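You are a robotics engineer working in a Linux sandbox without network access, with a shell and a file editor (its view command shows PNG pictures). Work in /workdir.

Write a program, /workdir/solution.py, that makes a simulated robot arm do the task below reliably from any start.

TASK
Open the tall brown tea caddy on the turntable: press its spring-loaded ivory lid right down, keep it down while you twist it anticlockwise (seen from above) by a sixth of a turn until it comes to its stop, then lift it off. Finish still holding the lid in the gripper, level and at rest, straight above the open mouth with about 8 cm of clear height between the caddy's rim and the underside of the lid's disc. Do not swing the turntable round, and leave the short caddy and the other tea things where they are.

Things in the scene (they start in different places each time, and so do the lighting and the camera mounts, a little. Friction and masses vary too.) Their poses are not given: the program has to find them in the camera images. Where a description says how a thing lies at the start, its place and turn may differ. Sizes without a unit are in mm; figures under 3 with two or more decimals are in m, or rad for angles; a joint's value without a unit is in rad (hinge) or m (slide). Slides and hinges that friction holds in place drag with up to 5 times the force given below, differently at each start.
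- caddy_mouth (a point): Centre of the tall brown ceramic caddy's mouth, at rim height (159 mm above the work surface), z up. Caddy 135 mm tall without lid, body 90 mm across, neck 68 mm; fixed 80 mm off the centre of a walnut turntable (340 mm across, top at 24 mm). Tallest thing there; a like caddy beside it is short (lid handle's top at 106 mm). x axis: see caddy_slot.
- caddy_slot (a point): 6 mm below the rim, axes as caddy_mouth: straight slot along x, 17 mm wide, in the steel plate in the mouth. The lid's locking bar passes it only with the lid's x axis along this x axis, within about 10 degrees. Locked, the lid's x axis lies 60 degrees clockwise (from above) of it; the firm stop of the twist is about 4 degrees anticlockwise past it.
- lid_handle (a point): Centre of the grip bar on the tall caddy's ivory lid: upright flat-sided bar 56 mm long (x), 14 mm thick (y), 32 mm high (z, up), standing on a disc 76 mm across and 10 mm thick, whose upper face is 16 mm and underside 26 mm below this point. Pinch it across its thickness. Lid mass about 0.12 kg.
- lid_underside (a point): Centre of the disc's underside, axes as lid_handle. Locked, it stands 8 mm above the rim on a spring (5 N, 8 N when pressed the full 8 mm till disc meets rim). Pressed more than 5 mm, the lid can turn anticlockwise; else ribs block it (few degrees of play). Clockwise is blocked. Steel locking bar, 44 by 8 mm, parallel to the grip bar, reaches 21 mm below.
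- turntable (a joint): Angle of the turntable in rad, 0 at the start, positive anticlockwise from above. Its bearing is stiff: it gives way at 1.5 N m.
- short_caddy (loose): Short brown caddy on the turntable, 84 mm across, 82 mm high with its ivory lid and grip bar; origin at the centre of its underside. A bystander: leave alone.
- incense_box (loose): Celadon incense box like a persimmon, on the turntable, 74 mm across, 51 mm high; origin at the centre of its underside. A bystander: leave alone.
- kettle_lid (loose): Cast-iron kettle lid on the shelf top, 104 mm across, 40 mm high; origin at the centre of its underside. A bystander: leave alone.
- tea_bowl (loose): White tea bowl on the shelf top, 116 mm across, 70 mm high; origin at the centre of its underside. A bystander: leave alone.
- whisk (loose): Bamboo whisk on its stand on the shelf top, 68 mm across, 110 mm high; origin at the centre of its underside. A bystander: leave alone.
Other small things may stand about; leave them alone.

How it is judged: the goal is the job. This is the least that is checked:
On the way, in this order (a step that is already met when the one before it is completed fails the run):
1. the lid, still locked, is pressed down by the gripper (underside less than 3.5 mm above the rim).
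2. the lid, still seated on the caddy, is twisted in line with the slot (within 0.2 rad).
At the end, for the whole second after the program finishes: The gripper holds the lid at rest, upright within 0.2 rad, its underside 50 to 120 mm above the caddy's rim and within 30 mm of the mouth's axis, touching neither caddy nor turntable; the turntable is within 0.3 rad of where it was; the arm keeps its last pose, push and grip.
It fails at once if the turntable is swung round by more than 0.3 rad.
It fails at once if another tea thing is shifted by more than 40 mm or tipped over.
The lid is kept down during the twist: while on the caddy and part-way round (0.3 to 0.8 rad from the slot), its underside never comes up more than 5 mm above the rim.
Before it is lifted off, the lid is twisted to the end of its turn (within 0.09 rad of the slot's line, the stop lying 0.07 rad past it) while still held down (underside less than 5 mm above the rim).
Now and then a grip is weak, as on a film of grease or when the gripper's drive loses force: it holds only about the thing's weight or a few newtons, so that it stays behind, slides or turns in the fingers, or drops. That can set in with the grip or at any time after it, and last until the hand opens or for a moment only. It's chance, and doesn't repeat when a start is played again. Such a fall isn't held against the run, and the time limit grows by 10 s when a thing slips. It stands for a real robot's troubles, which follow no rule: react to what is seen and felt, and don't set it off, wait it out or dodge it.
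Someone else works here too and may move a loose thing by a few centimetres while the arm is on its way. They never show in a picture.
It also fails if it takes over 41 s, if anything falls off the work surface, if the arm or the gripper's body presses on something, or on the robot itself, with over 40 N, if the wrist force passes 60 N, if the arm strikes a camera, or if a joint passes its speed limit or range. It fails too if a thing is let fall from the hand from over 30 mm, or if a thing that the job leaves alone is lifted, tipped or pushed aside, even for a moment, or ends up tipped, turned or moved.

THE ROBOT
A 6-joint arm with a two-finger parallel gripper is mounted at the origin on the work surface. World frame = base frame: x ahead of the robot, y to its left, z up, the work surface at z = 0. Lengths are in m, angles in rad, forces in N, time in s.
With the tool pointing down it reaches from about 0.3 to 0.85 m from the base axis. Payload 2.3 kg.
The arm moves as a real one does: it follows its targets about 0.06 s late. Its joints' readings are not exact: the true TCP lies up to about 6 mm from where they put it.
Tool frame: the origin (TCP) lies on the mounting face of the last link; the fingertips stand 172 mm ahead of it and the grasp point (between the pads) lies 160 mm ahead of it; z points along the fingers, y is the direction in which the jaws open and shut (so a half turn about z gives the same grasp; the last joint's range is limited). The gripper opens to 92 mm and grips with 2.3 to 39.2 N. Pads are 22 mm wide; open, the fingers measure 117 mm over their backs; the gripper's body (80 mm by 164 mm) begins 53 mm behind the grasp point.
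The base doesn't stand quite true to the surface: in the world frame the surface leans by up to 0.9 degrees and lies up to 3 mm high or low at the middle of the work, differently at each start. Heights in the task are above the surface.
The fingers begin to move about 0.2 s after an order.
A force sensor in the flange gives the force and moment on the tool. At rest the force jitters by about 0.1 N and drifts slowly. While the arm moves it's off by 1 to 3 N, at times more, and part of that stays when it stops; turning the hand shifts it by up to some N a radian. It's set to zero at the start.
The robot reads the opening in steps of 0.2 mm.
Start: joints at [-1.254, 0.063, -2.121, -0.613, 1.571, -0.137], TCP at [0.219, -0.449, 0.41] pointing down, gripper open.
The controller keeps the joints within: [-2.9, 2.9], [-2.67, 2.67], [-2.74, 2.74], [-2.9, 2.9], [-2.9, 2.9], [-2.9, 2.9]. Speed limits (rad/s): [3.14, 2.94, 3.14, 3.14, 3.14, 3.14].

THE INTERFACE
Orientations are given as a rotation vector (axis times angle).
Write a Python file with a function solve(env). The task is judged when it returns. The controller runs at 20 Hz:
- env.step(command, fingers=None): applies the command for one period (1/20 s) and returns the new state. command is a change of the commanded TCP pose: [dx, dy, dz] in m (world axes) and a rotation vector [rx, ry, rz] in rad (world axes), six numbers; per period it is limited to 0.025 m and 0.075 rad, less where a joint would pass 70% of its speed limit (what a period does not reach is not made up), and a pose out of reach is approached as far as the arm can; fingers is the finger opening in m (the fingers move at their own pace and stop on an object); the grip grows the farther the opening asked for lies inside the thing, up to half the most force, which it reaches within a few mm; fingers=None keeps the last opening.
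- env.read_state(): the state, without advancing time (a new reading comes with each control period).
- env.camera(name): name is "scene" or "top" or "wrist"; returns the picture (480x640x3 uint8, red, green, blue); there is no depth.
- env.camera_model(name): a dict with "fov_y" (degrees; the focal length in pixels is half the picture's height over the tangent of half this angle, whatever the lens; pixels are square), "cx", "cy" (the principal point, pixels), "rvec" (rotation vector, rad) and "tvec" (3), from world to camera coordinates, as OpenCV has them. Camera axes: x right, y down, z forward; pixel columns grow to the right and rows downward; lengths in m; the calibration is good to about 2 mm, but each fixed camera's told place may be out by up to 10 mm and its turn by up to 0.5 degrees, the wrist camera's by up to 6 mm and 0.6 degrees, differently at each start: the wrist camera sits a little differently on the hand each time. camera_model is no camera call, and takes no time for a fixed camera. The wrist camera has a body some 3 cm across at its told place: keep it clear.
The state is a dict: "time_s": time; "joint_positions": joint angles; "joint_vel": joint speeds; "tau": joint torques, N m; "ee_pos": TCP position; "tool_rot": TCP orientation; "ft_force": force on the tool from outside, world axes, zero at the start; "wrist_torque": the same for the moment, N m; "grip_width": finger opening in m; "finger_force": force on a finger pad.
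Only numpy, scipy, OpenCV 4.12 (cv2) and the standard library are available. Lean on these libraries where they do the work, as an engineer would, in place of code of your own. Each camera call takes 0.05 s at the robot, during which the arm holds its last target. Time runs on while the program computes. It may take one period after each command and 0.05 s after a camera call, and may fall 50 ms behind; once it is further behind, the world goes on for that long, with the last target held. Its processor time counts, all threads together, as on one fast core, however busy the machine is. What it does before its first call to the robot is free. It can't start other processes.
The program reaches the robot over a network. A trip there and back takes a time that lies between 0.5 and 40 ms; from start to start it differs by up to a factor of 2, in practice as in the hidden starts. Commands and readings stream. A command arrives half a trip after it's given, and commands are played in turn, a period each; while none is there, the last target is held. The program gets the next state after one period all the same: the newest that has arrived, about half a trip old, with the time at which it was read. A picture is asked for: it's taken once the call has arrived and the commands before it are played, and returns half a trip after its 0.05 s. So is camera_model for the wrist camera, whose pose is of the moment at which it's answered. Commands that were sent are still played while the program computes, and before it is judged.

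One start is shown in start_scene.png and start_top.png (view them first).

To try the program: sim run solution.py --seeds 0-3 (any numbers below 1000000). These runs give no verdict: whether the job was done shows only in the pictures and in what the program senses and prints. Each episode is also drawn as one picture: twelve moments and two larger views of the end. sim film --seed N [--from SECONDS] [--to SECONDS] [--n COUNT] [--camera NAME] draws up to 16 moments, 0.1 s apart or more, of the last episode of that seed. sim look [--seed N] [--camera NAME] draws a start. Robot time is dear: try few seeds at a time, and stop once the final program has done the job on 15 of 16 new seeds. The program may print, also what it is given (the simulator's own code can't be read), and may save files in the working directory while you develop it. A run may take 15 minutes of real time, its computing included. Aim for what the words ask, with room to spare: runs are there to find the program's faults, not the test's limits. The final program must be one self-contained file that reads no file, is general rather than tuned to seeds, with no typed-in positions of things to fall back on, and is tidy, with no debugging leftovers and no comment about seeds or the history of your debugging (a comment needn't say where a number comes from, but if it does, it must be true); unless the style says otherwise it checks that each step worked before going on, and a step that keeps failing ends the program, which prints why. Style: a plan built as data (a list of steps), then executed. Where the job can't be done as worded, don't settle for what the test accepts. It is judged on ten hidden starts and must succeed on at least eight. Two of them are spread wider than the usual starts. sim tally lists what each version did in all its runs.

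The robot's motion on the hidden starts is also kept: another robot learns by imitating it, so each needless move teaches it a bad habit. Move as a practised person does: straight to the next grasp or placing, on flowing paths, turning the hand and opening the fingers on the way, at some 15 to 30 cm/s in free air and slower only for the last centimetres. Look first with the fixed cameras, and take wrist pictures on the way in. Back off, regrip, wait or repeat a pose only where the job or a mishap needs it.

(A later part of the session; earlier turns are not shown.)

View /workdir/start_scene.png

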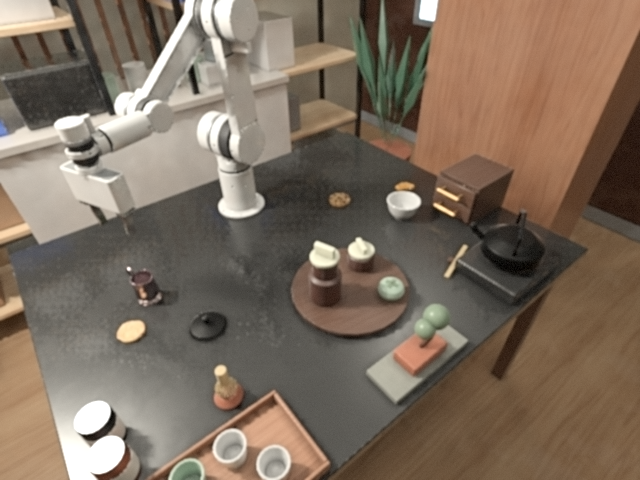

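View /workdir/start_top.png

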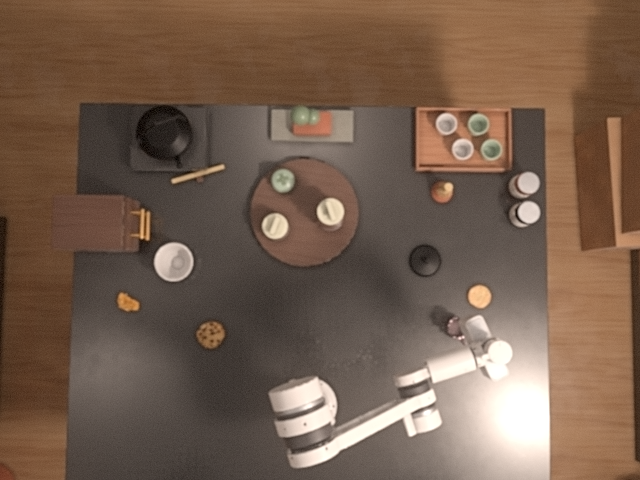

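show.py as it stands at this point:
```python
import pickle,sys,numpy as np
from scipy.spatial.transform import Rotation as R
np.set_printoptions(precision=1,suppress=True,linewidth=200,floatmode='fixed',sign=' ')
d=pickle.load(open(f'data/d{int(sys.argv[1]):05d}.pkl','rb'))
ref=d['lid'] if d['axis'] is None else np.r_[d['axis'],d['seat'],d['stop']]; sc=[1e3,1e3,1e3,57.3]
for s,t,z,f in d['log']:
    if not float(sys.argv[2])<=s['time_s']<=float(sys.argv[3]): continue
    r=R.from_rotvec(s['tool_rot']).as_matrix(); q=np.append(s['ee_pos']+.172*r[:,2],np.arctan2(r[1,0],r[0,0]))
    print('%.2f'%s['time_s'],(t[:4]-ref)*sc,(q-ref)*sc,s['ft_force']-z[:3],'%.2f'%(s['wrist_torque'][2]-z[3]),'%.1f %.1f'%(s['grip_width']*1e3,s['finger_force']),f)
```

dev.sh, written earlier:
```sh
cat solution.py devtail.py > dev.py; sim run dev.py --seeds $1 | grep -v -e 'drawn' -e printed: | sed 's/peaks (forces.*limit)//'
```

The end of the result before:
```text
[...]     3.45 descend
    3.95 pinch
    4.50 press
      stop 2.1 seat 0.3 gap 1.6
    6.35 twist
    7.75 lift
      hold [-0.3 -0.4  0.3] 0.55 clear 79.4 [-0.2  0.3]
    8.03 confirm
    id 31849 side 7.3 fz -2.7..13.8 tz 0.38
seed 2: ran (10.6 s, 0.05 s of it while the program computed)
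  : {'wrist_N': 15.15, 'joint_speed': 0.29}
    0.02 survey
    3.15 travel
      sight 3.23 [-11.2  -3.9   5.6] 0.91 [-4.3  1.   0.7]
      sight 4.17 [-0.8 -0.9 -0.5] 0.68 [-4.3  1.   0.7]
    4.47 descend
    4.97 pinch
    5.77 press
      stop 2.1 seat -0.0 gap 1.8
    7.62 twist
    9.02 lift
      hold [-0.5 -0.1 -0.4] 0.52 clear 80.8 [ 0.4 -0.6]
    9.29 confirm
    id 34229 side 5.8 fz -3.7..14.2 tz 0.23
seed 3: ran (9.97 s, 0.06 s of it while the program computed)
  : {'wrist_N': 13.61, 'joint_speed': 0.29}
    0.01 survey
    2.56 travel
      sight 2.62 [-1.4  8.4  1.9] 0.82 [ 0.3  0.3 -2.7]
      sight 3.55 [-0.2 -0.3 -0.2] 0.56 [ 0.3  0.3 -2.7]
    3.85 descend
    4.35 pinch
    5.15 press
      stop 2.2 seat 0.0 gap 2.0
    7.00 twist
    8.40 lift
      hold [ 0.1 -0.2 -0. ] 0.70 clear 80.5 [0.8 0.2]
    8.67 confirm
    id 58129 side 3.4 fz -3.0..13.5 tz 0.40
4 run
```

```bash
cd /workdir; python3 show.py 35521 2.8 9.3; ls -t pics | head -4
```

```bash
cd /workdir; sh dev.sh 4-15 | grep -v -E ' (survey|travel|descend|pinch|press|twist|lift)$'
```

```text
2.80 [-34.8 -44.8  95.4 -66.4] [-48.9 -59.2  96.1 -66.7] [-0.9 -0.2 -2.0] 0.00 44.1 0.0 0.044
2.85 [-26.6 -35.1  95.4 -66.2] [-40.0 -48.8  96.0 -66.5] [-1.6 -1.4  0.7] -0.00 44.1 0.0 0.044
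2.90 [-19.1 -26.2  95.4 -66.0] [-31.4 -38.7  96.0 -66.2] [-1.3 -0.9  0.3] 0.00 44.1 0.0 0.044
2.95 [-12.5 -18.5  95.4 -65.8] [-23.2 -29.3  96.0 -65.9] [-1.3  0.4  0.6] 0.01 44.1 0.0 0.044
3.00 [ -6.9 -12.0  95.4 -65.6] [-15.9 -20.8  95.9 -65.7] [-2.8 -1.9  0.3] 0.01 44.1 0.0 0.044
3.05 [ -2.6  -6.9  95.4 -65.5] [ -9.6 -13.6  95.8 -65.5] [-1.9 -0.9  0.7] 0.01 44.1 0.0 0.044
3.24 [  0.6  -3.0  95.2 -65.4] [ -2.1  -5.0  95.1 -65.3] [-2.0 -0.3 -0.0] 0.01 44.1 0.0 0.044
3.29 [  2.6  -0.5  94.5 -65.4] [ -2.7  -4.7  95.1 -65.4] [-2.8 -0.5 -0.4] 0.00 44.1 0.0 0.044
3.34 [  3.6   1.0  92.9 -65.4] [ -1.0  -2.9  95.7 -65.5] [-2.6 -0.9 -0.7] 0.02 44.1 0.0 0.044
3.39 [  3.6   1.6  90.3 -65.5] [  1.9  -0.7  96.2 -65.4] [-2.7 -0.0  0.7] 0.01 44.1 0.0 0.044
3.44 [  3.1   1.8  86.6 -65.6] [  4.1   0.6  94.9 -65.5] [-2.2  0.3  1.0] 0.01 44.1 0.0 0.044
3.49 [  2.5   1.7  81.7 -65.7] [  5.0   1.2  91.9 -65.5] [-2.0  1.1  0.3] 0.01 44.1 0.0 0.044
3.54 [  1.8   1.7  75.8 -65.8] [  4.5   1.2  87.2 -65.6] [-1.3 -0.1 -0.8] 0.01 44.1 0.0 0.044
3.59 [  1.3   1.6  69.1 -65.9] [  3.0   1.2  80.9 -65.7] [-2.2  0.9  0.2] 0.02 44.1 0.0 0.044
3.64 [  1.0   1.6  61.8 -65.9] [  1.6   1.2  73.8 -65.8] [-2.9  0.0 -1.4] 0.01 44.1 0.0 0.044
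3.69 [  0.8   1.6  54.4 -66.0] [  0.6   1.2  66.4 -65.9] [-2.3 -0.5  0.3] 0.01 44.1 0.0 0.044
3.74 [  0.8   1.6  47.1 -66.0] [  0.1   1.2  58.8 -66.0] [-2.5 -0.3  0.1] 0.02 44.1 0.0 0.044
3.79 [  0.8   1.6  40.3 -66.0] [ -0.1   1.2  51.0 -66.0] [-1.9 -0.6  0.5] 0.01 44.1 0.0 0.044
3.84 [  0.8   1.6  34.4 -66.0] [ -0.2   1.1  43.4 -66.0] [-1.5  0.5  0.4] 0.01 44.1 0.0 0.044
3.89 [  0.8   1.6  29.5 -66.0] [ -0.4   1.1  36.3 -66.0] [-1.5  0.4 -0.9] 0.02 44.1 0.0 0.044
3.94 [  0.8   1.6  25.8 -66.0] [ -0.5   1.1  30.2 -66.0] [-2.6  1.0 -1.4] -0.00 44.1 0.0 0.044
3.99 [  0.8   1.6  22.9 -66.0] [ -0.6   1.1  25.6 -66.0] [-2.3  1.3  0.5] 0.01 44.1 0.0 0.044
4.12 [  0.7   1.6  20.8 -66.0] [ -0.3   1.1  20.7 -66.0] [-0.1 -0.6  0.1] 0.00 44.1 0.0 0.044
4.17 [  0.6   1.3  19.3 -66.0] [  0.3   1.1  21.3 -66.0] [-0.3 -0.6 -0.0] 0.01 44.1 0.0 0.044
4.22 [  0.5   1.0  18.0 -66.0] [  1.4   1.2  22.1 -66.0] [ 0.4 -0.8  0.5] 0.01 44.1 0.0 0.044
4.28 [  0.3   0.6  16.6 -66.1] [  1.7   1.2  21.7 -66.0] [ 0.4 -0.4  0.7] 0.00 44.1 0.0 0.044
4.33 [  0.1   0.3  15.1 -66.1] [  1.4   1.0  20.1 -66.0] [-0.7 -0.1 -0.1] 0.00 44.1 0.0 0.044
4.38 [  0.0   0.1  13.6 -66.1] [  0.8   0.7  18.0 -66.0] [-0.6  0.4  0.3] 0.00 44.1 0.0 0.044
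4.42 [  0.0  -0.0  12.1 -66.1] [  0.3   0.3  15.8 -66.0] [-0.5 -0.0  0.1] 0.00 44.1 0.0 0.0
4.47 [  0.0  -0.0  10.9 -66.1] [ -0.0   0.0  13.6 -66.1] [ 0.6  0.7 -0.4] 0.01 44.1 0.0 0.0
4.53 [  0.0  -0.0  10.0 -66.1] [ -0.1  -0.2  11.8 -66.1] [ 0.4  0.2  0.1] -0.01 44.1 0.0 0.0
4.58 [  0.0  -0.0   9.5 -66.1] [ -0.2  -0.2  10.5 -66.1] [ 0.2 -0.2 -0.3] 0.00 44.1 0.0 0.0
4.62 [  0.0  -0.0   9.2 -66.1] [ -0.1  -0.3   9.6 -66.1] [-0.1 -0.7  0.1] 0.00 43.0 0.0 0.0
4.67 [  0.0  -0.0   9.1 -66.1] [ -0.0  -0.3   9.3 -66.1] [-0.3 -0.2 -0.2] 0.00 38.8 0.0 0.0
4.72 [  0.0  -0.0   9.1 -66.1] [  0.1  -0.4   9.3 -66.1] [-0.0 -0.1  0.3] 0.00 32.9 0.0 0.0
4.78 [  0.0  -0.0   9.1 -66.1] [  0.1  -0.4   9.3 -66.1] [-0.4 -0.3  0.2] 0.00 26.5 0.0 0.0
4.83 [  0.0  -0.0   9.1 -66.1] [  0.1  -0.4   9.3 -66.1] [-0.4 -0.0 -0.0] 0.00 20.2 0.0 0.0
4.88 [  0.0  -0.0   9.1 -66.1] [  0.1  -0.4   9.3 -66.1] [-0.2 -0.7  0.9] 0.00 14.0 13.9 0.0
4.92 [ -0.0   0.1   9.0 -66.1] [  0.1  -0.4   9.4 -66.1] [-0.3 -0.1  0.2] -0.00 14.0 19.6 0.0
4.97 [ -0.1   0.2   8.4 -66.1] [  0.2  -0.4   9.4 -66.1] [-0.4 -0.1 -0.2] -0.00 14.0 19.6 0.0
5.03 [ -0.1   0.2   7.2 -66.1] [  0.2  -0.4   9.4 -66.1] [-1.8  0.1  0.0] -0.00 14.0 19.6 0.0
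5.08 [ -0.1   0.3   5.6 -66.1] [  0.4  -0.4   9.3 -66.1] [-2.4 -0.9  3.0] -0.02 14.0 19.6 0.0
5.12 [ -0.2   0.4   3.9 -66.1] [  0.7  -0.5   8.8 -66.2] [-5.0 -2.1  4.4] -0.05 14.0 19.6 0.0
5.17 [ -0.4   0.5   2.3 -66.1] [  0.8  -0.5   7.4 -66.2] [-3.9 -3.0  5.1] -0.04 14.0 19.6 0.0
5.22 [ -0.6   0.5   1.1 -66.1] [  0.7  -0.5   5.5 -66.2] [-0.2 -2.1  5.6] -0.03 14.0 19.6 0.0
5.28 [ -0.8   0.7   0.5 -66.1] [  0.7  -0.5   3.7 -66.2] [ 1.1 -1.5  5.6] -0.00 14.0 19.6 0.0
5.33 [ -0.9   0.8   0.3 -66.1] [  0.5  -0.5   2.4 -66.2] [ 1.5 -0.3  5.3] -0.00 14.0 19.6 0.0
5.38 [ -1.0   0.8  -0.2 -66.1] [  0.4  -0.4   1.8 -66.2] [ 1.4  0.1  6.3] 0.00 14.0 19.6 0.0
5.42 [ -1.1   0.9  -0.6 -66.1] [  0.5  -0.4   1.8 -66.2] [-0.1 -0.4  6.6] 0.01 14.0 19.6 0.0
5.47 [ -1.2   1.0  -1.1 -66.1] [  0.5  -0.4   1.8 -66.2] [-0.4 -0.5  7.0] 0.00 14.0 19.6 0.0
5.53 [ -1.3   1.1  -1.5 -66.1] [  0.5  -0.4   1.7 -66.2] [-1.7 -1.2  9.4] 0.01 14.0 19.6 0.0
5.58 [ -1.4   1.2  -1.8 -66.1] [  0.6  -0.4   1.7 -66.2] [-1.9 -0.6 10.0] 0.01 14.0 19.6 0.0
5.62 [ -1.5   1.3  -2.0 -66.1] [  0.7  -0.4   1.7 -66.2] [-2.3 -0.5 11.2] 0.02 14.0 19.6 0.0
5.67 [ -1.6   1.4  -2.2 -66.1] [  0.8  -0.4   1.6 -66.2] [-2.1 -0.8 11.8] 0.02 14.0 19.6 0.0
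5.72 [ -1.8   1.4  -2.2 -65.5] [  0.8  -0.4   1.6 -66.2] [-2.5 -1.1 12.7] 0.03 14.0 19.6 0.0
5.78 [ -1.9   1.5  -2.1 -64.4] [  0.8  -0.4   1.6 -65.9] [ 0.1 -1.0 11.6] -0.03 14.0 19.6 0.0
5.83 [ -2.1   1.6  -2.2 -62.7] [  0.8  -0.4   1.6 -65.0] [ 1.0 -1.1 11.0] -0.03 14.0 19.6 0.0
5.88 [ -2.3   1.7  -2.2 -60.4] [  0.8  -0.3   1.6 -63.6] [ 1.2 -1.4 12.1] -0.04 14.0 19.6 0.0
5.92 [ -2.4   1.7  -2.2 -57.8] [  0.8  -0.2   1.6 -61.5] [ 1.3 -0.8 13.4] -0.05 14.0 19.6 0.0
5.97 [ -2.6   1.8  -2.1 -55.2] [  0.8  -0.1   1.6 -59.1] [ 0.8 -1.1 13.2] -0.04 14.0 19.6 0.0
6.03 [ -2.7   1.8  -2.1 -52.7] [  0.6  -0.0   1.6 -56.5] [ 0.2 -0.1 12.8] -0.04 14.0 19.6 0.0
6.08 [ -2.9   1.8  -2.0 -50.1] [  0.4   0.1   1.6 -54.0] [-0.2  0.2 11.8] -0.04 14.0 19.6 0.0
6.12 [ -3.0   1.8  -2.0 -47.5] [  0.2   0.1   1.6 -51.4] [-0.7 -0.5 11.5] -0.03 14.0 19.6 0.0
6.17 [ -3.0   1.8  -2.0 -44.9] [  0.1   0.1   1.6 -48.8] [-1.5 -1.2 13.0] -0.03 14.0 19.6 0.0
6.22 [ -3.0   1.8  -2.0 -42.3] [ -0.0   0.1   1.6 -46.2] [-2.3 -2.3 12.1] -0.03 14.0 19.6 0.0
6.28 [ -3.0   1.7  -2.0 -39.8] [ -0.1   0.1   1.6 -43.7] [-2.9 -1.1 11.9] -0.02 14.0 19.6 0.0
6.33 [ -3.0   1.7  -2.0 -37.2] [ -0.1   0.1   1.6 -41.1] [-3.2 -2.0 12.8] -0.02 14.0 19.6 0.0
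6.38 [ -3.0   1.7  -1.9 -34.6] [ -0.1   0.1   1.7 -38.5] [-2.1 -1.7 11.4] -0.01 14.0 19.6 0.0
6.42 [ -3.0   1.7  -2.0 -32.0] [ -0.1   0.1   1.7 -35.9] [-4.1 -1.8 11.2] -0.01 14.0 19.6 0.0
6.47 [ -3.0   1.6  -2.0 -29.4] [ -0.1   0.1   1.7 -33.3] [-4.0 -1.6 12.4] -0.01 14.0 19.6 0.0
6.53 [ -3.0   1.6  -2.0 -26.9] [ -0.1   0.1   1.7 -30.8] [-4.3 -3.3 11.7] -0.02 14.0 19.6 0.0
6.58 [ -3.1   1.5  -2.0 -24.3] [ -0.0   0.1   1.7 -28.2] [-4.8 -2.6 11.8] -0.01 14.0 19.6 0.0
6.62 [ -3.1   1.5  -2.0 -21.7] [ -0.0   0.1   1.7 -25.6] [-4.8 -2.7 12.4] -0.00 14.0 19.6 0.0
6.67 [ -3.2   1.4  -2.0 -19.1] [ -0.1   0.1   1.7 -23.0] [-4.4 -3.0 12.5] 0.00 14.0 19.6 0.0
6.72 [ -3.2   1.4  -2.0 -16.6] [ -0.1   0.1   1.7 -20.4] [-3.9 -3.4 12.5] 0.00 14.0 19.6 0.0
6.78 [ -3.3   1.3  -2.0 -14.0] [ -0.2   0.1   1.7 -17.8] [-5.3 -3.9 11.6] 0.02 14.0 19.6 0.0
6.83 [ -3.3   1.2  -2.0 -11.4] [ -0.3   0.1   1.7 -15.3] [-4.2 -4.1 11.8] 0.01 14.0 19.6 0.0
6.88 [-3.3  1.2 -2.0 -9.3] [ -0.3   0.1   1.7 -12.7] [-5.0 -4.3 12.9] 0.02 14.0 19.6 0.0
6.92 [-3.3  1.1 -1.9 -7.6] [ -0.4   0.1   1.7 -10.4] [-6.4 -4.0 12.8] 0.03 14.0 19.6 0.0
6.97 [-3.4  1.0 -1.9 -6.3] [-0.4  0.1  1.7 -8.5] [-5.8 -4.5 12.2] 0.03 14.0 19.6 0.0
7.03 [-3.4  0.9 -1.9 -5.2] [-0.4  0.1  1.7 -7.0] [-5.6 -5.4 11.2] 0.02 14.0 19.6 0.0
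7.08 [-3.4  0.8 -1.9 -4.4] [-0.5  0.1  1.7 -5.8] [-5.8 -4.9 12.0] 0.03 14.0 19.6 0.0
7.12 [-3.4  0.7 -1.9 -3.7] [-0.5  0.1  1.7 -4.9] [-6.2 -4.9 12.6] 0.03 14.0 19.6 0.0
7.17 [-3.4  0.6 -1.9 -3.1] [-0.5  0.1  1.7 -4.1] [-6.3 -4.7 11.8] 0.03 14.0 19.6 0.0
7.22 [-3.4  0.4 -1.9 -2.6] [-0.6  0.1  1.7 -3.5] [-5.8 -5.0 11.6] 0.03 14.0 19.6 0.0
7.28 [-3.4  0.3 -1.9 -2.0] [-0.6  0.1  1.7 -2.9] [-5.7 -5.4 11.0] 0.03 14.0 19.6 0.0
7.33 [-3.4  0.2 -2.0 -1.4] [-0.6  0.1  1.7 -2.3] [-5.5 -5.6 11.8] 0.03 14.0 19.6 0.0
7.38 [-3.4  0.1 -2.0 -0.8] [-0.6  0.1  1.7 -1.7] [-5.8 -5.5 11.7] 0.03 14.0 19.6 0.0
7.42 [-3.4 -0.0 -2.0 -0.3] [-0.6  0.0  1.7 -1.1] [-6.7 -5.1 11.4] 0.04 14.0 19.6 0.0
7.47 [-3.4 -0.1 -2.1  0.3] [-0.6 -0.0  1.7 -0.5] [-6.1 -5.1 11.4] 0.03 14.0 19.6 0.0
7.53 [-3.4 -0.2 -2.1  0.9] [-0.6 -0.1  1.7  0.0] [-6.1 -4.5 11.8] -0.14 14.0 19.6 0.0
7.58 [-3.4 -0.3 -2.0  0.6] [-0.6 -0.1  1.7  0.5] [-6.3 -4.0 11.7] -0.33 14.0 19.7 0.0
7.62 [-3.4 -0.3 -1.7 -0.4] [-0.6 -0.1  1.7  0.6] [-6.5 -3.9 11.5] -0.32 14.0 19.7 0.0
7.67 [-3.4 -0.4 -0.9 -1.7] [-0.6 -0.1  1.7 -0.0] [-7.3 -4.0 10.2] 0.01 14.0 19.6 0.0
7.72 [-3.4 -0.5  0.2 -2.7] [-0.8 -0.1  1.7 -1.1] [-7.3 -4.2  7.5] 0.09 14.0 19.6 0.0
7.78 [-3.4 -0.5  1.7 -3.0] [-1.3 -0.2  1.8 -2.2] [-5.9 -4.1  6.7] 0.06 14.0 19.6 0.0
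7.83 [-3.2 -0.5  3.5 -3.0] [-2.0 -0.3  2.1 -2.8] [-5.7 -4.5  5.8] 0.07 14.0 19.6 0.0
7.88 [-2.9 -0.6  5.5 -3.0] [-2.5 -0.4  2.9 -2.9] [-5.6 -4.1  5.8] 0.07 14.0 19.6 0.0
7.92 [-2.5 -0.6  7.5 -3.0] [-2.7 -0.4  4.5 -3.0] [-6.3 -3.8  5.3] 0.08 14.0 19.6 0.0
7.97 [-2.1 -0.5  9.5 -3.0] [-2.5 -0.4  6.4 -3.0] [-9.2 -5.0  4.0] 0.08 14.0 19.6 0.0
8.03 [-1.8 -0.6 11.4 -3.0] [-2.4 -0.5  8.2 -3.0] [-8.4 -4.7  2.9] 0.08 14.0 19.6 0.0
8.07 [-1.5 -0.6 13.4 -3.0] [-2.1 -0.6 10.0 -3.0] [-7.9 -4.0  2.4] 0.08 14.0 19.6 0.0
8.12 [-1.2 -0.5 15.4 -3.0] [-2.0 -0.6 11.7 -3.0] [-7.9 -4.8 -1.7] 0.08 14.0 19.6 0.0
8.18 [-1.0 -0.5 17.6 -3.0] [-2.1 -0.8 13.2 -3.0] [-7.9 -4.6 -1.9] 0.08 14.0 19.6 0.0
8.22 [-0.8 -0.4 20.3 -3.0] [-2.0 -0.8 14.9 -3.0] [-8.0 -4.9 -1.3] 0.08 14.0 19.6 0.0
8.28 [-0.5 -0.4 23.9 -3.0] [-1.8 -0.9 17.2 -3.0] [-7.3 -4.9 -2.0] 0.07 14.0 19.6 0.0
8.32 [-0.3 -0.3 28.4 -3.0] [-1.6 -0.9 20.3 -3.0] [-7.5 -6.7 -1.4] 0.08 14.0 19.6 0.0
8.38 [-0.1 -0.3 34.1 -3.0] [-1.3 -0.9 24.3 -3.0] [-8.0 -6.0 -2.6] 0.08 14.0 19.6 0.0
8.43 [-0.1 -0.3 40.6 -3.0] [-1.0 -0.9 29.7 -3.0] [-7.6 -5.5 -1.7] 0.07 14.0 19.6 0.0
8.47 [-0.1 -0.3 47.8 -3.0] [-0.7 -0.9 36.3 -3.0] [-8.3 -5.5 -1.5] 0.07 14.0 19.6 0.0
8.53 [-0.1 -0.3 55.0 -3.0] [-0.5 -0.9 43.7 -3.0] [-7.9 -3.9 -2.8] 0.07 14.0 19.6 0.0
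8.57 [-0.1 -0.3 61.8 -3.0] [-0.3 -0.9 51.6 -3.0] [-7.3 -5.6 -3.2] 0.08 14.0 19.6 0.0
8.62 [-0.1 -0.3 67.9 -3.0] [-0.1 -0.9 59.6 -3.0] [-7.6 -6.8 -2.7] 0.08 14.0 19.6 0.0
8.68 [-0.1 -0.3 72.8 -3.0] [ 0.3 -0.9 67.1 -3.0] [-7.0 -5.9 -2.4] 0.07 14.0 19.6 0.0
8.72 [-0.1 -0.3 76.6 -3.0] [ 0.6 -0.9 73.5 -3.0] [-6.4 -5.0 -0.6] 0.07 14.0 19.6 0.0
8.78 [-0.1 -0.3 79.2 -3.0] [ 0.8 -0.9 78.4 -3.0] [-5.7 -5.2 -1.4] 0.08 14.0 19.6 0.0
8.82 [-0.1 -0.3 80.8 -3.0] [ 0.8 -0.9 81.5 -3.0] [-7.6 -4.7 -2.3] 0.08 14.0 19.6 0.0
8.88 [-0.1 -0.3 81.5 -3.0] [ 0.6 -0.9 82.8 -3.0] [-7.6 -5.1 -2.1] 0.07 14.0 19.6 0.0
8.93 [-0.1 -0.3 81.7 -3.0] [ 0.3 -0.9 83.0 -3.0] [-7.6 -5.1 -1.2] 0.08 14.0 19.6 0.0
8.97 [-0.1 -0.3 81.7 -3.0] [ 0.0 -0.9 82.6 -3.0] [-7.6 -5.8 -1.6] 0.08 14.0 19.6 0.0
9.03 [-0.1 -0.3 81.7 -3.0] [-0.0 -0.9 82.5 -3.0] [-7.7 -5.4 -1.4] 0.07 14.0 19.6 0.0
9.07 [-0.1 -0.3 81.7 -3.0] [-0.0 -0.9 82.4 -3.0] [-7.7 -5.5 -1.5] 0.08 14.0 19.6 0.0
9.12 [-0.1 -0.3 81.7 -3.0] [-0.0 -0.9 82.2 -3.0] [-7.7 -5.2 -1.3] 0.08 14.0 19.6 0.0
film_35_3.png
film_35_2.png
film_35_1.png
film_35_0.png
```

```text
seed 4: ran (10.04 s)
  : {'wrist_N': 13.67, 'joint_speed': 0.29}
      sight 2.83 [12.7  3.3  6.2] 0.95 [1.3 0.3 4. ]
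      sight 3.71 [-0.4 -0.9 -0.4] 0.72 [1.3 0.3 4. ]
      stop 1.4 seat 0.1 gap 1.7
      hold [-0.3 -0.2  0.4] 0.57 clear 80.1 [0.7 1. ]
    8.73 confirm
    id 50249 side 7.0 fz -2.6..14.0 tz 0.27
seed 5: ran (8.3 s)
  : {'wrist_N': 13.05, 'joint_speed': 0.29}
      sight 2.80 [ 5.2 -0.4  5.3] 0.99 [4.3 1.7 2.7]
      sight 3.67 [-0.6  0.2 -1.5] 0.67 [4.3 1.7 2.7]
    6.97 twist FAILED ('slack', 'the grip gave way in the twist')
    id 1143 side 5.0 fz -0.1..14.1 tz 0.06
seed 6: ran (9.87 s)
  : {'wrist_N': 14.02, 'joint_speed': 0.32}
      sight 2.62 [5.1 8.1 6.5] 0.85 [-0.3  2.  -4.7]
      sight 3.49 [-0.4 -0.4  0.3] 0.70 [-0.3  2.  -4.7]
      stop 2.1 seat 0.1 gap 1.7
      hold [-0.2 -0.   0.7] 0.57 clear 79.3 [0.  0.5]
    8.56 confirm
    id 51327 side 6.2 fz -3.4..14.4 tz 0.43
seed 7: ran (10.32 s, 0.05 s of it while the program computed)
  : {'wrist_N': 14.04, 'joint_speed': 0.29}
      sight 3.02 [-3.1  4.5  8.4] 0.94 [-0.3 -1.3 -1.3]
      sight 3.94 [ 0.4  0.4 -0.4] 0.73 [-0.3 -1.3 -1.3]
      stop 2.1 seat 0.2 gap 1.7
      hold [0.2 0.1 3.3] 0.64 clear 77.1 [0.7 0.2]
    9.02 confirm
    id 68059 side 8.7 fz -3.6..14.5 tz 0.38
seed 8: ran (9.8 s)
  : {'wrist_N': 16.95, 'joint_speed': 0.29}
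      sight 2.43 [3.3 6.4 2.6] 0.97 [-1.  -2.  -3.3]
      sight 3.32 [-1.3 -0.4 -1.7] 0.55 [-1.  -2.  -3.3]
      stop 3.1 seat -0.0 gap 2.1
      hold [-0.4  0.1 -0.8] 0.58 clear 80.8 [0.9 0.8]
    8.49 confirm
    id 40223 side 9.2 fz -3.1..16.5 tz 0.28
seed 9: ran (9.82 s, 0.05 s of it while the program computed)
  : {'wrist_N': 17.79, 'joint_speed': 0.29}
      sight 2.61 [-6.8 -3.3  3.8] 0.94 [ 0.   2.7 -1.3]
      sight 3.53 [-1.  -0.5 -0.9] 0.56 [ 0.   2.7 -1.3]
      stop 0.4 seat 0.0 gap 2.0
      hold [ 0.3 -0.1 -0.4] 0.69 clear 80.9 [0.4 0.1]
    8.52 confirm
    id 58782 side 9.1 fz -3.0..18.5 tz 0.24
seed 10: ran (9.91 s)
  : {'wrist_N': 13.27, 'joint_speed': 0.29}
      sight 2.59 [ 7.4 -2.6  4.7] 0.94 [-3.3 -3.7  2. ]
      sight 3.47 [-0.7 -0.9 -0.7] 0.73 [-3.3 -3.7  2. ]
      stop 2.2 seat 0.1 gap 1.8
      hold [-0.2 -0.3  0.1] 0.55 clear 80.2 [ 0.5 -0.6]
    8.60 confirm
    id 76350 side 5.8 fz -2.9..13.5 tz 0.37
seed 11: ran (10.21 s, 0.05 s of it while the program computed)
  : {'wrist_N': 13.89, 'joint_speed': 0.29}
      sight 2.78 [18.1  1.1  4.6] 0.88 [-4.7  2.   1.3]
      sight 3.72 [-0.1 -0.2 -2.5] 0.54 [-4.7  2.   1.3]
      stop 2.2 seat 0.1 gap 1.9
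      hold [-0.9  0.1 -0.1] 0.49 clear 80.7 [-0.1 -1.6]
    8.89 confirm
    id 61265 side 5.3 fz -2.6..13.5 tz 0.29
seed 12: ran (10.04 s, 0.05 s of it while the program computed)
  : {'wrist_N': 13.52, 'joint_speed': 0.29}
      sight 2.74 [-2.2 -6.1  5.3] 0.94 [ 2.  -0.3 -4. ]
      sight 3.67 [-0.6 -0.5 -1.7] 0.52 [ 2.  -0.3 -4. ]
      stop 2.1 seat 0.5 gap 2.1
      hold [ 0.5  0.1 -1.5] 0.66 clear 81.8 [0.9 0.7]
    8.73 confirm
    id 79348 side 8.3 fz -3.1..14.4 tz 0.33
seed 13: ran (10.25 s)
  : {'wrist_N': 18.26, 'joint_speed': 0.29}
      sight 3.18 [-10.1  -7.2   5. ] 0.94 [ 0.   3.  -2.7]
      sight 4.07 [-1.  -0.4 -0.7] 0.62 [ 0.   3.  -2.7]
      stop -0.2 seat -0.0 gap 2.0
      hold [ 0.3  0.3 -0.7] 0.64 clear 81.1 [1.1 0.5]
    8.94 confirm
    id 53848 side 6.2 fz -3.1..18.1 tz 0.19
seed 14: ran (9.92 s, 0.05 s of it while the program computed)
  : {'wrist_N': 13.11, 'joint_speed': 0.33}
      sight 2.62 [ 2.  -5.8  3.6] 0.92 [-2.7  1.3 -0.7]
      sight 3.54 [-0.6 -0.1  0.5] 0.52 [-2.7  1.3 -0.7]
      stop 2.1 seat 0.2 gap 1.7
      hold [ 0.3  0.1 -0.8] 0.67 clear 81.1 [0.9 0. ]
    8.61 confirm
    id 37812 side 5.5 fz -3.3..12.8 tz 0.46
seed 15: ran (10.22 s, 0.05 s of it while the program computed)
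  : {'wrist_N': 12.77, 'joint_speed': 0.29}
      sight 2.83 [ 5.4 -4.1  8.7] 0.80 [ 1.  -5.3 -4. ]
      sight 3.75 [-1.2 -0.9 -6.2] 0.73 [ 1.  -5.3 -4. ]
      stop 2.7 seat 0.2 gap 2.2
      hold [-0.6  0.1 -0. ] 0.55 clear 80.6 [ 0.3 -0.1]
    8.92 confirm
    id 60100 side 3.7 fz -2.7..13.6 tz 0.31
12 run
```

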